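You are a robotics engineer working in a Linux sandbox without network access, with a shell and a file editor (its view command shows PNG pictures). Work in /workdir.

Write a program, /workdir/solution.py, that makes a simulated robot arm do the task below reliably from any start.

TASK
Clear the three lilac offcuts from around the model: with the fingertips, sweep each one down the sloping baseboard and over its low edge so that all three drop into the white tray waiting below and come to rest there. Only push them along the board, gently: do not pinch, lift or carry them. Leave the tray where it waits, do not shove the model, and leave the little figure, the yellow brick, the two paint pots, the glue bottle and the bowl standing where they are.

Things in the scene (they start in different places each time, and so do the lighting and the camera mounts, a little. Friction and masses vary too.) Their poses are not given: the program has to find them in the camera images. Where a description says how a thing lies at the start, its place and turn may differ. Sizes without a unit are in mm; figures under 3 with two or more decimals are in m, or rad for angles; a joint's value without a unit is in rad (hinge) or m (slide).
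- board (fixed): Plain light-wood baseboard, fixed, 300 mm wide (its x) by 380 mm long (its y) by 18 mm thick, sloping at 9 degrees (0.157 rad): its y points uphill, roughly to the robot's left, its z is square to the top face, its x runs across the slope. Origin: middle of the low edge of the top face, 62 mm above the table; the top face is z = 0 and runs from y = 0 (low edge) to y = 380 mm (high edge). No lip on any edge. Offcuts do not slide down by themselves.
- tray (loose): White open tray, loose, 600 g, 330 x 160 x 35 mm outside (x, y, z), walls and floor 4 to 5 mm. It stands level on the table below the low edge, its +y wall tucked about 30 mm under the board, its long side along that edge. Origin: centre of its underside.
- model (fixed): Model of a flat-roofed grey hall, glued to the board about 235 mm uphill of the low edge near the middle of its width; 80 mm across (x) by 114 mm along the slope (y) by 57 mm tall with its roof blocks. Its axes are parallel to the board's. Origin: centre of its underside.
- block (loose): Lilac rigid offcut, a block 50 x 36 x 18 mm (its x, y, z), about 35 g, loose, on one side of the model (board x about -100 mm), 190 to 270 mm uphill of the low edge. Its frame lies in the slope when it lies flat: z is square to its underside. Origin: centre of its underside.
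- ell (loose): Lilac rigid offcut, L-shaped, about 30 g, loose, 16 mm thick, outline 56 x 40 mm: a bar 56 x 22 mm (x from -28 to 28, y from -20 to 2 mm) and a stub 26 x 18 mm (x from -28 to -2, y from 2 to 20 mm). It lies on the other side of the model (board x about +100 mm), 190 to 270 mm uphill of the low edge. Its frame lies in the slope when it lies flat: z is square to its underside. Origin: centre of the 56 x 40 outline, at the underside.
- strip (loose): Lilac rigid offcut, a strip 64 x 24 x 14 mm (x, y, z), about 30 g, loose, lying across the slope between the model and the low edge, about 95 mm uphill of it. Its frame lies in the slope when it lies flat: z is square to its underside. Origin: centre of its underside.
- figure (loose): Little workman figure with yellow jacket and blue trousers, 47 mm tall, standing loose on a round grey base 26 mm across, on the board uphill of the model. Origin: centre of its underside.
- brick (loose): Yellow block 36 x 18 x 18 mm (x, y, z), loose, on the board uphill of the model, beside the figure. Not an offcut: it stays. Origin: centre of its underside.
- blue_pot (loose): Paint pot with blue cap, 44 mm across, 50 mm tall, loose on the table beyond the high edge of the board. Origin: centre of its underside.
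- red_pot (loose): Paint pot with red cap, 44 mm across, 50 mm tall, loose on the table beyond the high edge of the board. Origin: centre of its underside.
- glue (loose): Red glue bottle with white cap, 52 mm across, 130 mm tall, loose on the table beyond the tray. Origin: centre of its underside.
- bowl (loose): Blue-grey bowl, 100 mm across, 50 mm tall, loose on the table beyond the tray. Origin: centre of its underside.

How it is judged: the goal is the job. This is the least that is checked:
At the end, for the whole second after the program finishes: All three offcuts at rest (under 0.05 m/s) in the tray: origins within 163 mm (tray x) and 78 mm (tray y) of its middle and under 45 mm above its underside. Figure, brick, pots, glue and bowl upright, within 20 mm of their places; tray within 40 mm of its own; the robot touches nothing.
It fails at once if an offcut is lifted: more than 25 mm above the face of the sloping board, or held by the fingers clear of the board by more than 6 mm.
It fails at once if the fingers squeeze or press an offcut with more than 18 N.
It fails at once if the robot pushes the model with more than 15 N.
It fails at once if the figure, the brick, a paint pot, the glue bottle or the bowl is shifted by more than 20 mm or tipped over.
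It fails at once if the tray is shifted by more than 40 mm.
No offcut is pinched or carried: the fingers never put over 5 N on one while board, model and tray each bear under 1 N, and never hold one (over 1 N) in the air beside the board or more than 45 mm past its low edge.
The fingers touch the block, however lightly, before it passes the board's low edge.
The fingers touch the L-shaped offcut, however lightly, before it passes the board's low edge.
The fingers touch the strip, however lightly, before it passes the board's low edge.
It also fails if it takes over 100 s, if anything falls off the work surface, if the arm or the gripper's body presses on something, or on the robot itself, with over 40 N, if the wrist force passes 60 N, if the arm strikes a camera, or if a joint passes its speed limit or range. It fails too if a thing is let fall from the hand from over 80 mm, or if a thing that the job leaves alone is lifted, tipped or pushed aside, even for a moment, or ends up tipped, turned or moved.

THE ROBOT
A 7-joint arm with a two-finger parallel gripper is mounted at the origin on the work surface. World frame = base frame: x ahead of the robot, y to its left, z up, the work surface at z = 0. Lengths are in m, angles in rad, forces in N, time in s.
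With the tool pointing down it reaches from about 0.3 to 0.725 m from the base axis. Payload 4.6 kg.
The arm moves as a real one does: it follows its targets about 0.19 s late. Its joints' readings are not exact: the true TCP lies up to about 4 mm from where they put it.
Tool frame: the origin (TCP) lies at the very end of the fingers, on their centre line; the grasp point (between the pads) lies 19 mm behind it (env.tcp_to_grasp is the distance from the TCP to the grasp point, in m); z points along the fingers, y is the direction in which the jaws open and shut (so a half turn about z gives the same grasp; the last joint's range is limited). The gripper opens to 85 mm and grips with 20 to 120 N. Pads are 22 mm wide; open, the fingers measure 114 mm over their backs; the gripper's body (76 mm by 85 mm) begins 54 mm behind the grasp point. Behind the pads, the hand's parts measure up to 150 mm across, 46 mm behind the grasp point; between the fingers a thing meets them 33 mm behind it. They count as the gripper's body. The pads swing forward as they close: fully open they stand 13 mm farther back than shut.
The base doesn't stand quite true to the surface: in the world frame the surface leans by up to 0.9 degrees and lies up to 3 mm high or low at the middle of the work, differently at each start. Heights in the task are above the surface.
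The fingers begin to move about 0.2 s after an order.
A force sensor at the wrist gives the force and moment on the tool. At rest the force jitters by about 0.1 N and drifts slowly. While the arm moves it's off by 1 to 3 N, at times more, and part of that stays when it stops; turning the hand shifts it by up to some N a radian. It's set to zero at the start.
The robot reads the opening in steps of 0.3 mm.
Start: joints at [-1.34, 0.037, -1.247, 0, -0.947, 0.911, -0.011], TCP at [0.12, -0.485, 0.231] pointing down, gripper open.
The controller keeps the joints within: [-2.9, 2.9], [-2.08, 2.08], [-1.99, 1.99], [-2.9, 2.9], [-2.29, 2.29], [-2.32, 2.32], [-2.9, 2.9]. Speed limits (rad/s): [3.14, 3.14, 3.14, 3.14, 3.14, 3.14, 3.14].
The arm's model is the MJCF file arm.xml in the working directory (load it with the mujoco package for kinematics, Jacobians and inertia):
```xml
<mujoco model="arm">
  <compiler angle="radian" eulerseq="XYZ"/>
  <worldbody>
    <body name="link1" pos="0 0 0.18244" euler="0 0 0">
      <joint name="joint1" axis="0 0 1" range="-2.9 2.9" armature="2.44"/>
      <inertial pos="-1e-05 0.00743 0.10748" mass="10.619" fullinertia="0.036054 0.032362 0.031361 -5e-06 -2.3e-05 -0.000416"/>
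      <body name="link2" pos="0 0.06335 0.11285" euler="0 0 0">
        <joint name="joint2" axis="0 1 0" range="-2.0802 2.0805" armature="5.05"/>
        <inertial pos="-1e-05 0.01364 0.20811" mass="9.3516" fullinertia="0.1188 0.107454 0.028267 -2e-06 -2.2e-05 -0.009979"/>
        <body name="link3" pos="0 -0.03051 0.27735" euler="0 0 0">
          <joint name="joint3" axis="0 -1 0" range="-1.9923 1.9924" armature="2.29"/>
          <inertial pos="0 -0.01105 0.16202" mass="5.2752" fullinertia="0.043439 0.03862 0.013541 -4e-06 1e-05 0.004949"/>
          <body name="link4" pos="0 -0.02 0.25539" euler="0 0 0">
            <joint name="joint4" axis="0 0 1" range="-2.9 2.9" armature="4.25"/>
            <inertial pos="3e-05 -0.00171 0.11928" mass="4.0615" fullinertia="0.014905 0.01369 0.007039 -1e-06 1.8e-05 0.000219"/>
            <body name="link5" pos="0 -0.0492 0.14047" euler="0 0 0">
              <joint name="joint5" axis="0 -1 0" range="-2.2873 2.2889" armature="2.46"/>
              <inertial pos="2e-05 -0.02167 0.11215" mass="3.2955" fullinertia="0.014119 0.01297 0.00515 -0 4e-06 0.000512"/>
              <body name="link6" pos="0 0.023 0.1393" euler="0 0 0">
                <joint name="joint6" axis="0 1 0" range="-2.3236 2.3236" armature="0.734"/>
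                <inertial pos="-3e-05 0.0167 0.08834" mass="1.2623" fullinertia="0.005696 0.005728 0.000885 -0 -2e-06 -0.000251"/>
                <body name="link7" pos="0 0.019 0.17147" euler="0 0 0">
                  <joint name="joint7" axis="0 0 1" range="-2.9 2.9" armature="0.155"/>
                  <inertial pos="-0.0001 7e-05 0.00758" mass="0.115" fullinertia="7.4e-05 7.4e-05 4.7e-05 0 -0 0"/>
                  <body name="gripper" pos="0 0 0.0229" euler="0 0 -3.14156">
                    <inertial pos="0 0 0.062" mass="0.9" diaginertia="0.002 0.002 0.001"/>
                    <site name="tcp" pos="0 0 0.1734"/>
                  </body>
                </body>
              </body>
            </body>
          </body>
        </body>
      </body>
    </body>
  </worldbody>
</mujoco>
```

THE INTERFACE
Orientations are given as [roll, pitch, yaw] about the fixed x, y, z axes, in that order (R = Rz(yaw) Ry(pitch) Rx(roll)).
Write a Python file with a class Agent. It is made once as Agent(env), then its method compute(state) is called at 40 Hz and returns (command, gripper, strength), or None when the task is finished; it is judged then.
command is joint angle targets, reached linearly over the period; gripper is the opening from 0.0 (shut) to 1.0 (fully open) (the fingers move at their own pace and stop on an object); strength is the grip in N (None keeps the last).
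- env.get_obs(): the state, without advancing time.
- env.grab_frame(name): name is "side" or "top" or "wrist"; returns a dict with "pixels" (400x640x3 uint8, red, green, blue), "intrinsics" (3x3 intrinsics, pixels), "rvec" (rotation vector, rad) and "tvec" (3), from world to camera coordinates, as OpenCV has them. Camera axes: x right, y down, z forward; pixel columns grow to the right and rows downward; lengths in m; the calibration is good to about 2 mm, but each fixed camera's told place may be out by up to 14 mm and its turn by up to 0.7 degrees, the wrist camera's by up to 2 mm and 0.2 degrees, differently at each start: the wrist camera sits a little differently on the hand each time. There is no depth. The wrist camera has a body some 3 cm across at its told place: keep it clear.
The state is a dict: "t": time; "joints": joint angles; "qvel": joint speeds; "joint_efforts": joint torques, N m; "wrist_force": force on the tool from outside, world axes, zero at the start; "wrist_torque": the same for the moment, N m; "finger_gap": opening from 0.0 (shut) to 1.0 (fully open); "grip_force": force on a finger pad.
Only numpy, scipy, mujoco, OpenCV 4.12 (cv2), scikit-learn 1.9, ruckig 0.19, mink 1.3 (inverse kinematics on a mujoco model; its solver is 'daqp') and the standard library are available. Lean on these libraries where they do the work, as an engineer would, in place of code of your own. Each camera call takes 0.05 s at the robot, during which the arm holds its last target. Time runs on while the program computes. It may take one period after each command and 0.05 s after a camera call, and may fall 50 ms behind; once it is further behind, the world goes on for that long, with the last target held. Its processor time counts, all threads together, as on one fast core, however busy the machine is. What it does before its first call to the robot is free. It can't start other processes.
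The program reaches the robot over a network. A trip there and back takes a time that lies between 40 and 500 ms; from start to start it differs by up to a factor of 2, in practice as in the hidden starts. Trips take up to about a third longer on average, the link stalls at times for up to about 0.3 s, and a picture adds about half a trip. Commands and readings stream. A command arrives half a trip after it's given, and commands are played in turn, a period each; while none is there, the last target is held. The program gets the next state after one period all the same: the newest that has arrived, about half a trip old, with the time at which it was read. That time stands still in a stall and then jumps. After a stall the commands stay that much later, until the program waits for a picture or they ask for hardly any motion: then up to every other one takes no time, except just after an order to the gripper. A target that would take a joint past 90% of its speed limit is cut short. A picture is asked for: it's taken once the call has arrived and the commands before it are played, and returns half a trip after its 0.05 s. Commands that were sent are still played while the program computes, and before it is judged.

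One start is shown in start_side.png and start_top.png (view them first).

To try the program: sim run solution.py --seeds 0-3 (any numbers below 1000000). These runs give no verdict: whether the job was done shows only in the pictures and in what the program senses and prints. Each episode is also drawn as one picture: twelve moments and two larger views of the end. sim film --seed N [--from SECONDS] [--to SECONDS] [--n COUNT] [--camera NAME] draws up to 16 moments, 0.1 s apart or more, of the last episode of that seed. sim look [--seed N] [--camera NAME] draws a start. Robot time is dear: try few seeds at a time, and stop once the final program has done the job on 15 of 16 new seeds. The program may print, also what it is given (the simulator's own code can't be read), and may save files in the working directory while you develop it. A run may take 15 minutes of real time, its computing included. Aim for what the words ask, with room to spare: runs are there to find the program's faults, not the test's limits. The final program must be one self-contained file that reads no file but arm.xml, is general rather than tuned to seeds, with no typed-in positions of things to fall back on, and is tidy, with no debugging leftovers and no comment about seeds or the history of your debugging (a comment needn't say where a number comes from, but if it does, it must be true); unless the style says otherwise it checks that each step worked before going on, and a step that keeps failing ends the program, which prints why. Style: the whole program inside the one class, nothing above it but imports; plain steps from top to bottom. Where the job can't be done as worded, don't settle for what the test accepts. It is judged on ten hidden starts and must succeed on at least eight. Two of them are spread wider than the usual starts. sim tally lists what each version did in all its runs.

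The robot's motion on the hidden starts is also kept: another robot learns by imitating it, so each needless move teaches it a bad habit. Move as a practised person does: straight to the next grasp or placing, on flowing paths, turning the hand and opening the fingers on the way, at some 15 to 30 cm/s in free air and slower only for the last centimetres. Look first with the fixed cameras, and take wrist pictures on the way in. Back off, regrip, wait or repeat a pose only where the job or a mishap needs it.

View /workdir/start_side.png

View /workdir/start_top.png

```bash
cd /workdir; ls -la; cat arm.xml | head -5; sim --help; sim run --help; sim look --help; sim film --help; nproc; python -V
```

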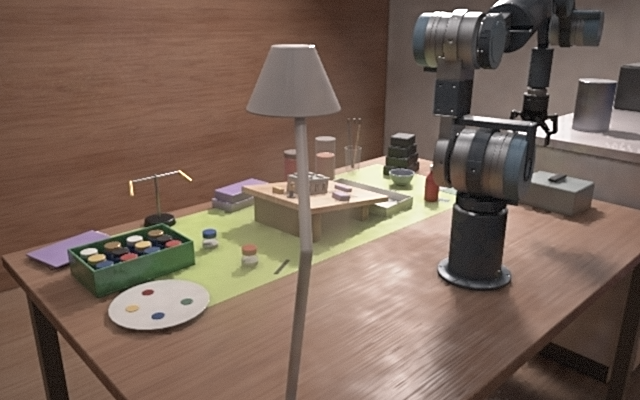

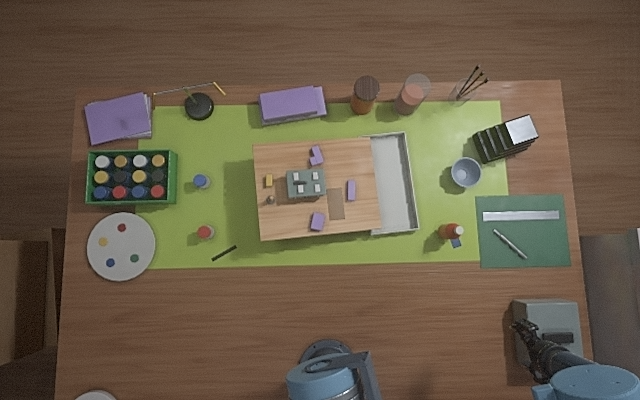

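```text
total 732
drwxr-xr-x  3 agent agent   4096 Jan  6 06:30 .
drwxr-xr-x 23 root  root    4096 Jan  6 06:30 ..
-rw-r--r--  1 agent agent   2422 Jan  1  1970 arm.xml
drwxr-xr-x  2 agent agent   4096 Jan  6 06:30 pics
-rw-r--r--  1 agent agent 364726 Jan  1  1970 start_side.png
-rw-r--r--  1 agent agent 364102 Jan  1  1970 start_top.png
<mujoco model="arm">
  <compiler angle="radian" eulerseq="XYZ"/>
  <worldbody>
    <body name="link1" pos="0 0 0.18244" euler="0 0 0">
      <joint name="joint1" axis="0 0 1" range="-2.9 2.9" armature="2.44"/>
usage: sim [-h] {run,look,film,tally} ...

positional arguments:
  {run,look,film,tally}

options:
  -h, --help            show this help message and exit
usage: sim run [-h] [--seeds SEEDS] [--film] program

positional arguments:
  program

options:
  -h, --help     show this help message and exit
  --seeds SEEDS
  --film
usage: sim look [-h] [--seed SEED] [--camera CAMERA]

options:
  -h, --help       show this help message and exit
  --seed SEED
  --camera CAMERA
usage: sim film [-h] [--seed SEED] [--from START] [--to STOP] [--n N]
                [--camera CAMERA]

options:
  -h, --help       show this help message and exit
  --seed SEED
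  --from START
  --to STOP
  --n N
  --camera CAMERA
4
Python 3.13.15
```

```bash
cd /workdir; python -c "
import cv2
a=cv2.imread('start_top.png')[110:260,230:440];b=cv2.imread('start_side.png')[130:280,220:430]
cv2.imwrite('z.png',cv2.resize(cv2.vconcat([a,b]),None,fx=5,fy=5,interpolation=cv2.INTER_CUBIC))"
for s in 1 2 3; do sim look --seed $s; done; sim look --seed 1 --camera wrist; ls pics; sim tally
```

View /workdir/z.png

```text
picture: /workdir/pics/look_1.png
picture: /workdir/pics/look_2.png
picture: /workdir/pics/look_3.png
picture: /workdir/pics/look_4.png
look_1.png
look_2.png
look_3.png
look_4.png
no runs yet
```

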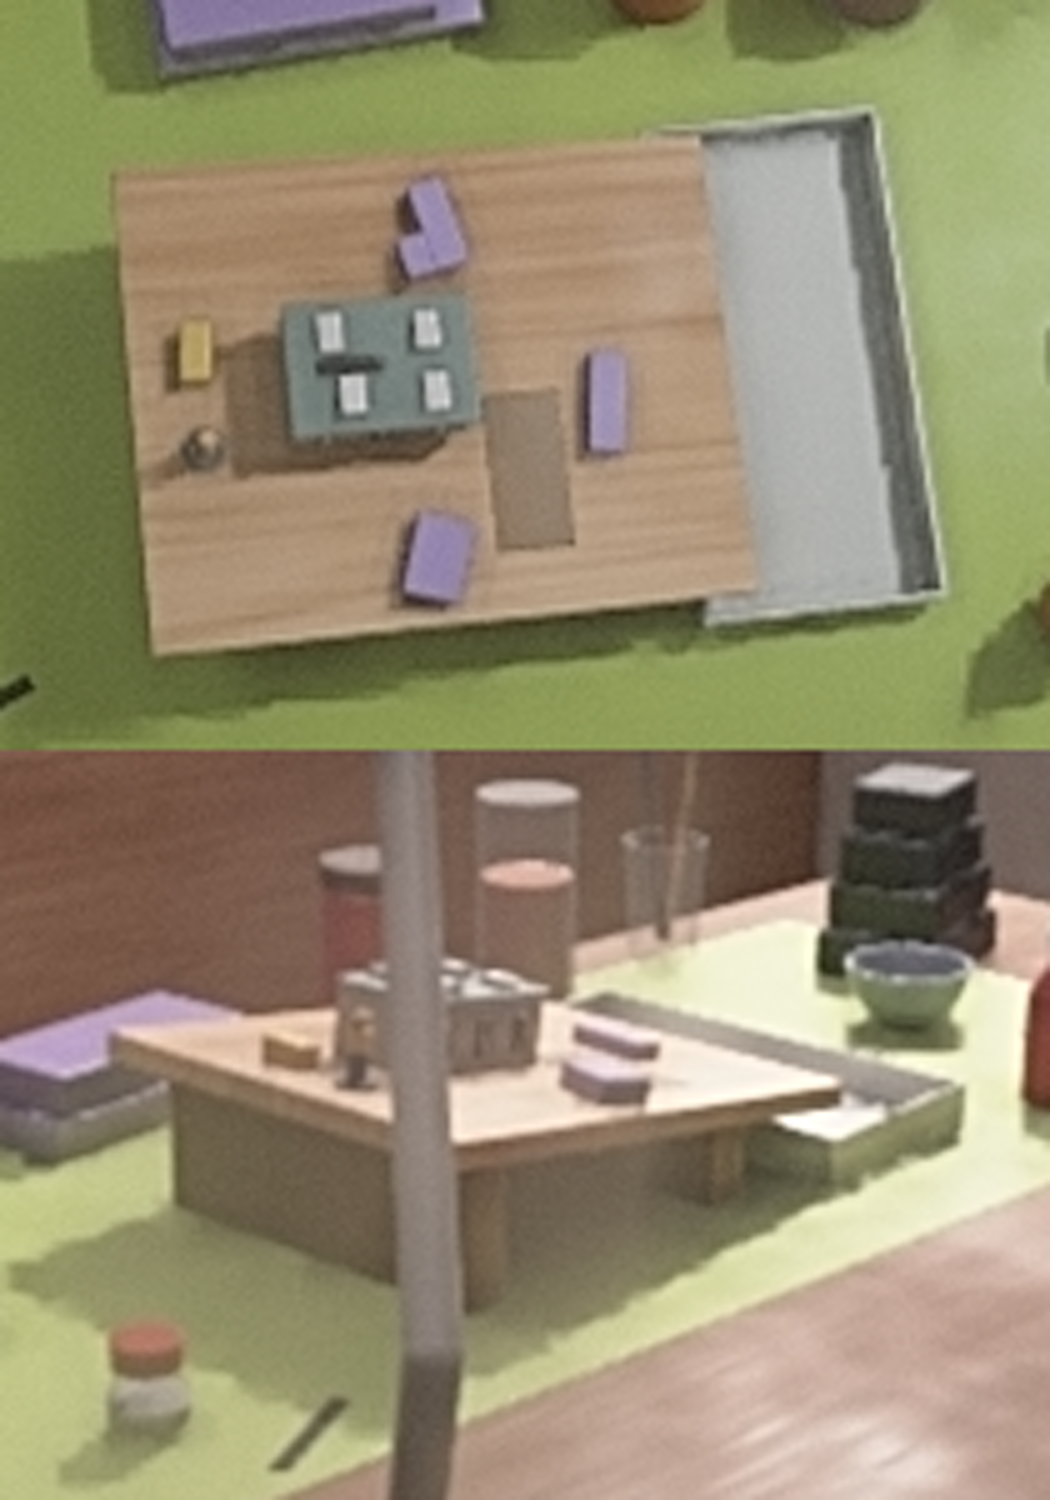

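View /workdir/pics/look_1.png

View /workdir/pics/look_2.png

View /workdir/pics/look_3.png

View /workdir/pics/look_4.png

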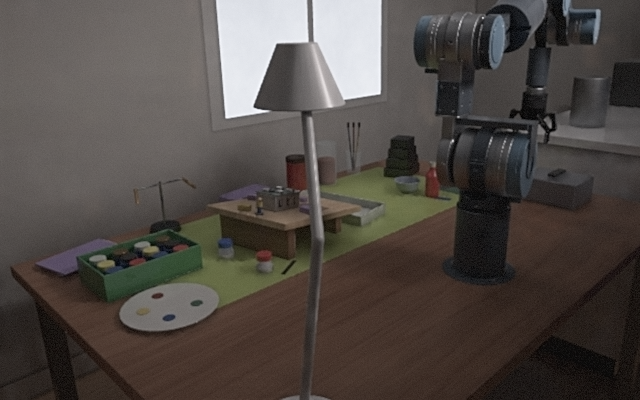

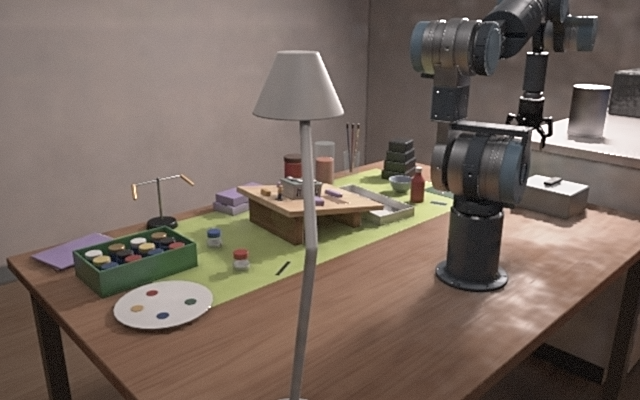

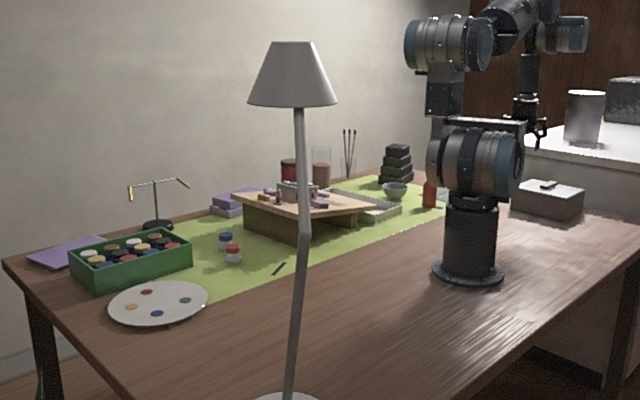

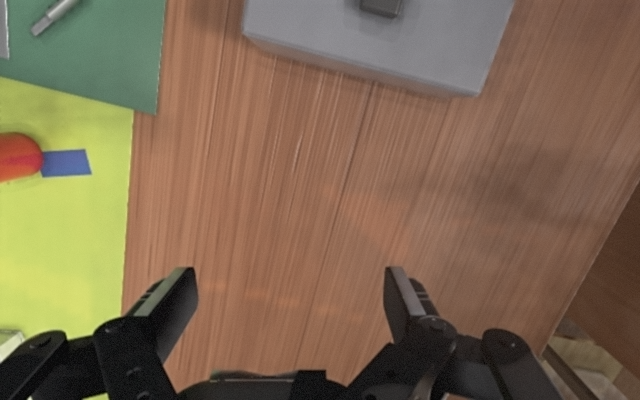

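```bash
cd /workdir; mkdir -p dev; for s in $(seq 0 11); do p=$(sim look --seed $s --camera top | awk '{print $2}'); cp $p dev/top_$s.png; done
python -c "
import cv2
ims=[cv2.resize(cv2.imread(f'dev/top_{s}.png')[90:280,200:460],None,fx=2,fy=2,interpolation=cv2.INTER_CUBIC) for s in range(12)]
cv2.imwrite('z.png',cv2.vconcat([cv2.hconcat(ims[i:i+3]) for i in range(0,12,3)]))"
cat > dev/p0.py <<'E'
import numpy as np, cv2, mujoco
class Agent:
    def __init__(s, env):
        s.env=env
        np.set_printoptions(precision=4,suppress=True)
        o=env.get_obs(); print(o, env.tcp_to_grasp, [a for a in dir(env) if a[0]!='_'])
        m=mujoco.MjModel.from_xml_path('arm.xml'); d=mujoco.MjData(m); d.qpos[:]=o['joints']; mujoco.mj_forward(m,d)
        Rt=d.site_xmat[0].reshape(3,3); pt=d.site_xpos[0]; print(Rt,pt)
        for n in ['top','side','wrist']:
            f=env.grab_frame(n); R=cv2.Rodrigues(np.array(f['rvec']))[0]; c=-R.T@np.array(f['tvec'])
            print(n,list(f),f['intrinsics'],R.T,c, env.get_obs()['t'])
        print(Rt.T@R.T, Rt.T@(c-pt))
    def compute(s,st): return None
E
sim run dev/p0.py --seeds 0
```

View /workdir/z.png

```text
seed 0: ran (2.23 s)
  peaks (forces smoothed over 0.04 s; joint_speed as a share of its limit): {'wrist_N': 0.03, 'joint_speed': 0.0}
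  printed:
    {'t': 0.0, 'joints': array([-1.3403,  0.0372, -1.247 ,  0.0001, -0.9472,  0.9107, -0.0113]), 'qvel': array([-0.0005, -0.0003,  0.0002, -0.0001,  0.0008,  0.0015,  0.0002]), 'joint_efforts': array([ -0.1364, -50.1129,  52.6686,  -2.4193,   5.3586,  -0.0214,
             0.0072]), 'wrist_force': array([0., 0., 0.]), 'wrist_torque': array([-0.0021, -0.0014, -0.0031]), 'grip_force': 0.0, 'finger_gap': 0.9982435597189696} 0.0187 ['IKError', 'get_obs', 'grab_frame', 'tcp_to_grasp']
    [[ 0.2394 -0.9709 -0.0001]
     [-0.9709 -0.2394  0.0005]
     [-0.0005 -0.0001 -1.    ]] [ 0.1197 -0.4853  0.2311]
    top ['pixels', 'intrinsics', 'rvec', 'tvec'] [[376.2021   0.     319.7455]
     [  0.     376.2021 192.8685]
     [  0.       0.       1.    ]] [[-0.013  -0.9919  0.1262]
     [-0.9999  0.0138  0.0053]
     [-0.007  -0.1261 -0.992 ]] [ 0.3994 -0.0024  1.2315] 0.2167
    side ['pixels', 'intrinsics', 'rvec', 'tvec'] [[535.0158   0.     326.9409]
     [  0.     535.0158 193.9058]
     [  0.       0.       1.    ]] [[-0.6886 -0.2322  0.687 ]
     [-0.7251  0.205  -0.6575]
     [ 0.0118 -0.9508 -0.3095]] [-0.6371  1.1341  0.604 ] 0.55
    wrist ['pixels', 'intrinsics', 'rvec', 'tvec'] [[321.0584   0.     320.5532]
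     [  0.     321.0584 205.15  ]
     [  0.       0.       1.    ]] [[-0.9709 -0.2283 -0.0723]
     [-0.2395  0.9243  0.2973]
     [-0.001   0.306  -0.952 ]] [ 0.1275 -0.5654  0.3738] 0.8333
    [[ 0.0001 -0.9522 -0.3055]
     [ 1.      0.0004 -0.0009]
     [ 0.001  -0.3055  0.9522]] [ 0.0795  0.0116 -0.1427]
1 run
```

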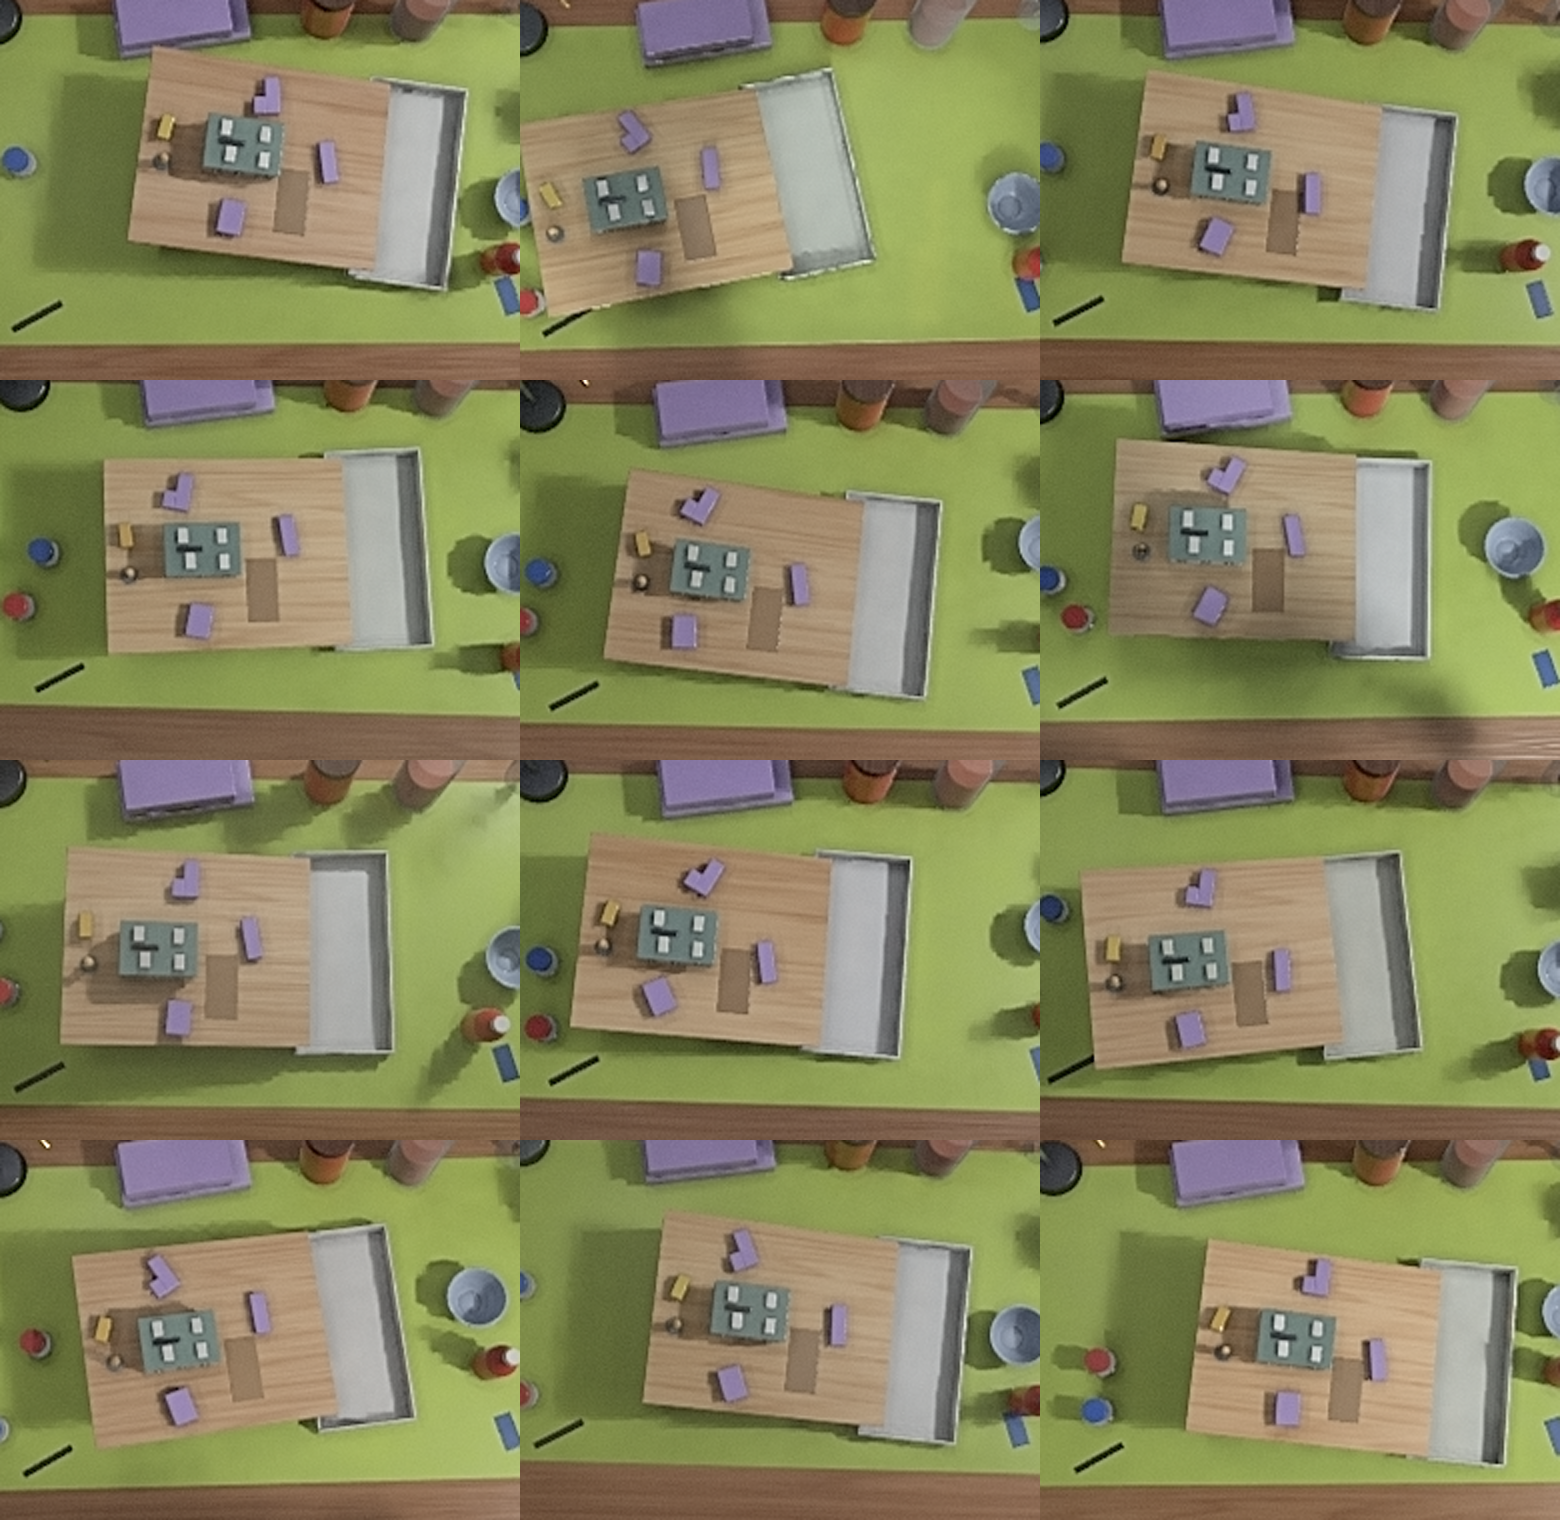

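```bash
cd /workdir; time (for s in $(seq 12 59); do p=$(sim look --seed $s --camera top | awk '{print $2}'); mv $p dev/top_$s.png; done)
cat > dev/base.py <<'E'
import cv2
import mink
import mujoco
import numpy as np
from scipy.ndimage import gaussian_filter1d, map_coordinates
from scipy.optimize import least_squares
from scipy.spatial.transform import Rotation


class Base:
    DT=0.025
    SLOPE=0.157
    BOARD_W, BOARD_L, BOARD_Z = 0.300, 0.380, 0.062
    def setup(self, env):
        self.env=env
        self.state=env.get_obs()
        model=mujoco.MjModel.from_xml_path('arm.xml')
        self.arm=mink.Configuration(model, np.array(self.state['joints']))
        self.reach=mink.FrameTask('tcp','site',1.0,0.5,lm_damping=1e-3)
        self.posture=mink.PostureTask(model,[0,1e-3,1e-3,1e-2,5e-3,1e-3,0])
        self.posture.set_target(self.arm.q)
        self.limits=[mink.ConfigurationLimit(model,min_distance_from_limits=0.05)]
        self.opening=1.0
    def picture(self,name):
        f=self.env.grab_frame(name)
        R=cv2.Rodrigues(np.asarray(f['rvec'],float))[0]
        return dict(rgb=np.asarray(f['pixels']),P=np.asarray(f['intrinsics'])@np.c_[R,np.ravel(f['tvec'])],raw=f)
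    @staticmethod
    def pose(R,p):
        T=np.eye(4);T[:3,:3]=R;T[:3,3]=p;return T
    def board_pose(self,p):
        R=Rotation.from_rotvec([p[4],p[5],0])*Rotation.from_euler('xz',[self.SLOPE,p[3]])
        return self.pose(R.as_matrix(),p[:3])
    @staticmethod
    def project(P,pts):
        h=np.asarray(pts)@P[:,:3].T+P[:,3]
        return h[...,:2]/h[...,2:]
    @staticmethod
    def flatten(image,P,z,lo,hi,step):
        H=P@np.array([[step,0,lo[0]],[0,step,lo[1]],[0,0,z],[0,0,1]])
        size=tuple(int(round((b-a)/step))+1 for a,b in zip(lo,hi))
        return cv2.warpPerspective(image,H,size,flags=cv2.INTER_LINEAR|cv2.WARP_INVERSE_MAP)
    @staticmethod
    def colours(rgb):
        r,g,b=np.moveaxis(rgb.astype(np.float32)+8,-1,0)
        return np.log(r/g),np.log(b/g),g
    def wood(self,rgb):
        rg,bg,g=self.colours(rgb)
        return ((rg>0.07)&(bg<-0.07)&(g>35)).astype(np.float32)
    def rough_board(self,view):
        step=0.005; lo,hi=(0.15,-0.55),(0.95,0.55)
        rise=self.BOARD_L/2*np.sin(self.SLOPE); run=self.BOARD_L/2*np.cos(self.SLOPE)
        flat=self.flatten(self.wood(view['rgb']),view['P'],self.BOARD_Z+rise,lo,hi,step)
        gx,gy=np.meshgrid(*[np.arange(-55,56)*step]*2)
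        best=(-1,)
        for yaw in np.radians(np.arange(-36,37,3)):
            c,s=np.cos(yaw),np.sin(yaw)
            d=np.maximum(abs(c*gx+s*gy)-self.BOARD_W/2,abs(c*gy-s*gx)-run)
            i,o=(d<0)&(d>-0.025),(d>0)&(d<0.025)
            sc=cv2.matchTemplate(flat,np.float32(i/i.sum()-o/o.sum()),cv2.TM_CCORR)
            _,v,_,at=cv2.minMaxLoc(sc)
            if v>best[0]:
                x,y=np.add(lo,(np.array(at)+55)*step)
                best=(v,np.array([x+s*run,y-c*run,self.BOARD_Z,yaw,0,0]))
        return best
    def edge_points(self,view,p,span):
        w,l=self.BOARD_W/2,self.BOARD_L
        cs=np.array([[-w,0,0],[w,0,0],[w,l,0],[-w,l,0]])
        u=np.linspace(0.04,0.96,50)[:,None]
        pts=np.vstack([a+u*(b-a) for a,b in zip(cs,np.roll(cs,-1,0))])
        along=np.repeat(np.roll(cs,-1,0)-cs,len(u),0)
        P=view['P']@self.board_pose(p)
        px=self.project(P,pts)
        t=self.project(P,pts+1e-3*along)-px
        n=np.c_[-t[:,1],t[:,0]]/np.linalg.norm(t,axis=1)[:,None]
        s=np.arange(-span-4,span+4.01,0.5)
        xy=px[:,None]+s[:,None]*n[:,None]
        prof=cv2.remap(view['rgb'].astype(np.float32),xy.astype(np.float32),None,cv2.INTER_LINEAR)
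        ok=((xy>1)&(xy<[638,398])).all((1,2))&(pts@P[2,:3]+P[2,3]>0.05)
        wood=self.wood(prof)
        out=[]
        for k in np.flatnonzero(ok):
            st=np.convolve(wood[k],np.r_[-np.ones(8),0,np.ones(8)],'valid')
            i=int(np.argmax(st))+8
            a,b=prof[k,i-8:i-4].mean(0),prof[k,i+5:i+9].mean(0)
            if st.max()<7 or b.max()<0.3*a.max(): continue
            f=np.clip((prof[k,i-5:i+6]-b)@(a-b)/((a-b)@(a-b)),0,1)
            e=s[i-5]-0.25+0.5*f.sum()
            out.append(np.r_[pts[k],px[k]+e*n[k],n[k]])
        return np.array(out).reshape(-1,7)
    def fit_board(self,p,seen,sig):
        def res(q):
            T=self.board_pose(q)
            r=[((self.project(P@T,e[:,:3])-e[:,3:5])*e[:,5:]).sum(1) for P,e in seen]
            return np.concatenate(r+[(q[[2,4,5]]-[self.BOARD_Z,0,0])/sig])
        r=least_squares(res,p,loss='cauchy',f_scale=0.7,x_scale=0.01)
        return r.x,r.fun[:-3]
E
cat > dev/t1.py <<'E'
import sys; sys.path.insert(0,'dev')
from base import *
import time
np.set_printoptions(precision=3,suppress=True,linewidth=160)
b=Base()
K=np.array([[376.2,0,319.7],[0,376.2,192.9],[0,0,1]]);R=np.array([[-0.013,-0.9919,0.1262],[-0.9999,0.0138,0.0053],[-0.007,-0.1261,-0.992]]).T
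P=K@np.c_[R,-R@[0.3994,-0.0024,1.2315]]
ims=[]
for s in range(60):
    v=dict(rgb=cv2.imread(f'dev/top_{s}.png')[...,::-1].copy(),P=P)
    t=time.time();sc,p=b.rough_board(v)
    for span in (6,3):
        e=b.edge_points(v,p,span);p,r=b.fit_board(p,[(P,e)],np.array([.02,.02,.02]))
    print(s,round(sc,2),p,len(e),np.median(abs(r)).round(2),round(time.time()-t,2))
    ims.append(b.flatten(v['rgb'],P@b.board_pose(p),0.016,(-.2,-.17),(.2,.4),.002)[::-1,:,::-1])
cv2.imwrite('z.png',cv2.vconcat([cv2.hconcat(ims[i:i+10]) for i in range(0,60,10)]))
E
python dev/t1.py
```

View /workdir/z.png

```text
0 0.88 [ 0.593 -0.22   0.064 -0.127  0.009  0.002] 200 0.12 0.3
1 0.79 [ 0.598 -0.019  0.037  0.189  0.014  0.026] 192 0.18 0.27
2 0.82 [ 0.566 -0.146  0.035 -0.12   0.042  0.007] 197 0.12 0.27
3 0.87 [ 0.606 -0.167  0.044  0.029 -0.004 -0.009] 200 0.14 0.29
4 0.81 [ 0.538 -0.149  0.036 -0.122 -0.015  0.061] 197 0.17 0.32
5 0.82 [ 0.613 -0.117  0.046 -0.028  0.032 -0.004] 194 0.17 0.31
6 0.88 [ 0.572 -0.106  0.055 -0.023 -0.007 -0.024] 197 0.12 0.34
7 0.91 [ 0.571 -0.101  0.059 -0.089 -0.016  0.014] 200 0.1 0.26
8 0.85 [ 0.578 -0.08   0.053  0.094  0.005 -0.024] 196 0.12 0.27
9 0.84 [ 0.591 -0.13   0.04   0.139  0.005  0.016] 199 0.09 0.26
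10 0.82 [ 0.57  -0.207  0.034 -0.112  0.016 -0.036] 200 0.11 0.32
11 0.78 [ 0.523 -0.242  0.036 -0.117 -0.018  0.011] 196 0.11 0.27
12 0.57 [ 0.439  0.003  0.055 -0.081 -0.009 -0.002] 141 0.16 0.25
13 0.82 [ 0.612 -0.13   0.042 -0.036  0.007 -0.006] 200 0.12 0.26
14 0.8 [ 0.616 -0.227  0.051  0.124  0.007 -0.03 ] 198 0.14 0.26
15 0.77 [ 0.554 -0.2    0.039 -0.133  0.001  0.016] 198 0.2 0.27
16 0.83 [ 0.569 -0.158  0.043 -0.    -0.009  0.006] 197 0.12 0.26
17 0.83 [ 0.566 -0.248  0.052 -0.033 -0.017 -0.002] 200 0.13 0.26
18 0.74 [ 0.543 -0.086  0.041 -0.136 -0.032 -0.026] 198 0.14 0.26
19 0.85 [ 0.557 -0.098  0.041 -0.113  0.008  0.015] 200 0.12 0.26
20 0.83 [ 0.549 -0.231  0.033  0.035 -0.002 -0.007] 200 0.16 0.26
21 0.88 [ 0.565 -0.073  0.055 -0.086  0.026  0.001] 200 0.09 0.26
22 0.88 [ 0.581 -0.1    0.07   0.083 -0.016 -0.003] 197 0.1 0.26
23 0.68 [ 0.504 -0.014  0.032 -0.113  0.011  0.036] 182 0.19 0.27
24 0.83 [ 0.569 -0.226  0.046  0.002  0.004 -0.016] 197 0.13 0.25
25 0.83 [ 0.587 -0.247  0.034  0.012  0.002 -0.023] 200 0.13 0.26
26 0.73 [ 0.629 -0.29   0.03   0.073  0.004 -0.028] 200 0.13 0.26
27 0.83 [ 0.587 -0.051  0.043 -0.049 -0.006  0.012] 197 0.12 0.25
28 0.68 [ 0.475 -0.112  0.04  -0.128 -0.049  0.034] 191 0.21 0.26
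29 0.88 [ 0.535 -0.242  0.064 -0.028 -0.02  -0.012] 196 0.1 0.26
30 0.85 [ 0.597 -0.021  0.059  0.085 -0.009  0.013] 197 0.17 0.26
31 0.79 [ 0.599 -0.116  0.029  0.     0.031  0.028] 195 0.16 0.26
32 0.89 [ 0.526 -0.067  0.066 -0.001 -0.047  0.002] 197 0.16 0.26
33 0.83 [ 0.581 -0.026  0.073 -0.072 -0.011 -0.004] 195 0.12 0.26
34 0.86 [ 0.566 -0.156  0.03   0.056 -0.005  0.012] 200 0.11 0.26
35 0.84 [ 0.614 -0.15   0.067  0.184 -0.007  0.004] 194 0.12 0.26
36 0.82 [ 0.541 -0.204  0.046 -0.02   0.031 -0.005] 196 0.14 0.26
37 0.84 [ 0.619 -0.119  0.056  0.105  0.    -0.003] 197 0.16 0.25
38 0.8 [ 0.624 -0.296  0.044  0.054  0.019 -0.018] 200 0.14 0.26
39 0.79 [ 0.592 -0.16   0.032 -0.023  0.002  0.001] 196 0.13 0.25
40 0.83 [ 0.494 -0.123  0.044 -0.1   -0.008  0.047] 200 0.15 0.25
41 0.79 [ 0.555 -0.035  0.065  0.136  0.009  0.036] 185 0.17 0.25
42 0.89 [ 0.588 -0.067  0.054  0.065  0.045 -0.009] 196 0.12 0.26
43 0.86 [ 0.619 -0.089  0.072  0.118  0.001 -0.003] 197 0.14 0.26
44 0.83 [ 0.597 -0.114  0.046  0.206 -0.001 -0.002] 200 0.1 0.26
45 0.87 [ 0.624 -0.183  0.062  0.126  0.008 -0.006] 200 0.14 0.25
46 0.82 [ 0.635 -0.099  0.044  0.075  0.001 -0.035] 200 0.11 0.26
47 0.82 [ 0.538 -0.013  0.066 -0.07  -0.003 -0.002] 191 0.11 0.26
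48 0.71 [ 0.532 -0.043  0.059  0.062  0.001 -0.005] 180 0.12 0.25
49 0.86 [ 0.569 -0.16   0.053  0.084 -0.045  0.008] 198 0.14 0.26
50 0.67 [ 0.534 -0.016  0.072  0.185  0.001  0.005] 166 0.17 0.25
51 0.82 [ 0.513 -0.067  0.04  -0.078 -0.001 -0.   ] 198 0.14 0.25
52 0.88 [ 0.559 -0.136  0.043 -0.121  0.051  0.003] 196 0.11 0.26
53 0.62 [ 0.529 -0.014  0.058  0.194  0.011 -0.003] 154 0.21 0.26
54 0.8 [ 0.605 -0.234  0.042  0.061  0.005 -0.019] 199 0.15 0.26
55 0.79 [ 0.547 -0.095  0.032 -0.072  0.006 -0.012] 200 0.13 0.26
56 0.87 [ 0.565 -0.072  0.041  0.129 -0.003 -0.001] 193 0.14 0.26
57 0.85 [ 0.541 -0.239  0.053 -0.018 -0.02   0.023] 196 0.15 0.26
58 0.77 [ 0.592 -0.222  0.045 -0.086 -0.01   0.027] 199 0.16 0.26
59 0.84 [ 0.544 -0.029  0.063 -0.032  0.015  0.029] 199 0.16 0.26

real	2m56.042s
user	0m1.993s
sys	0m0.840s
```

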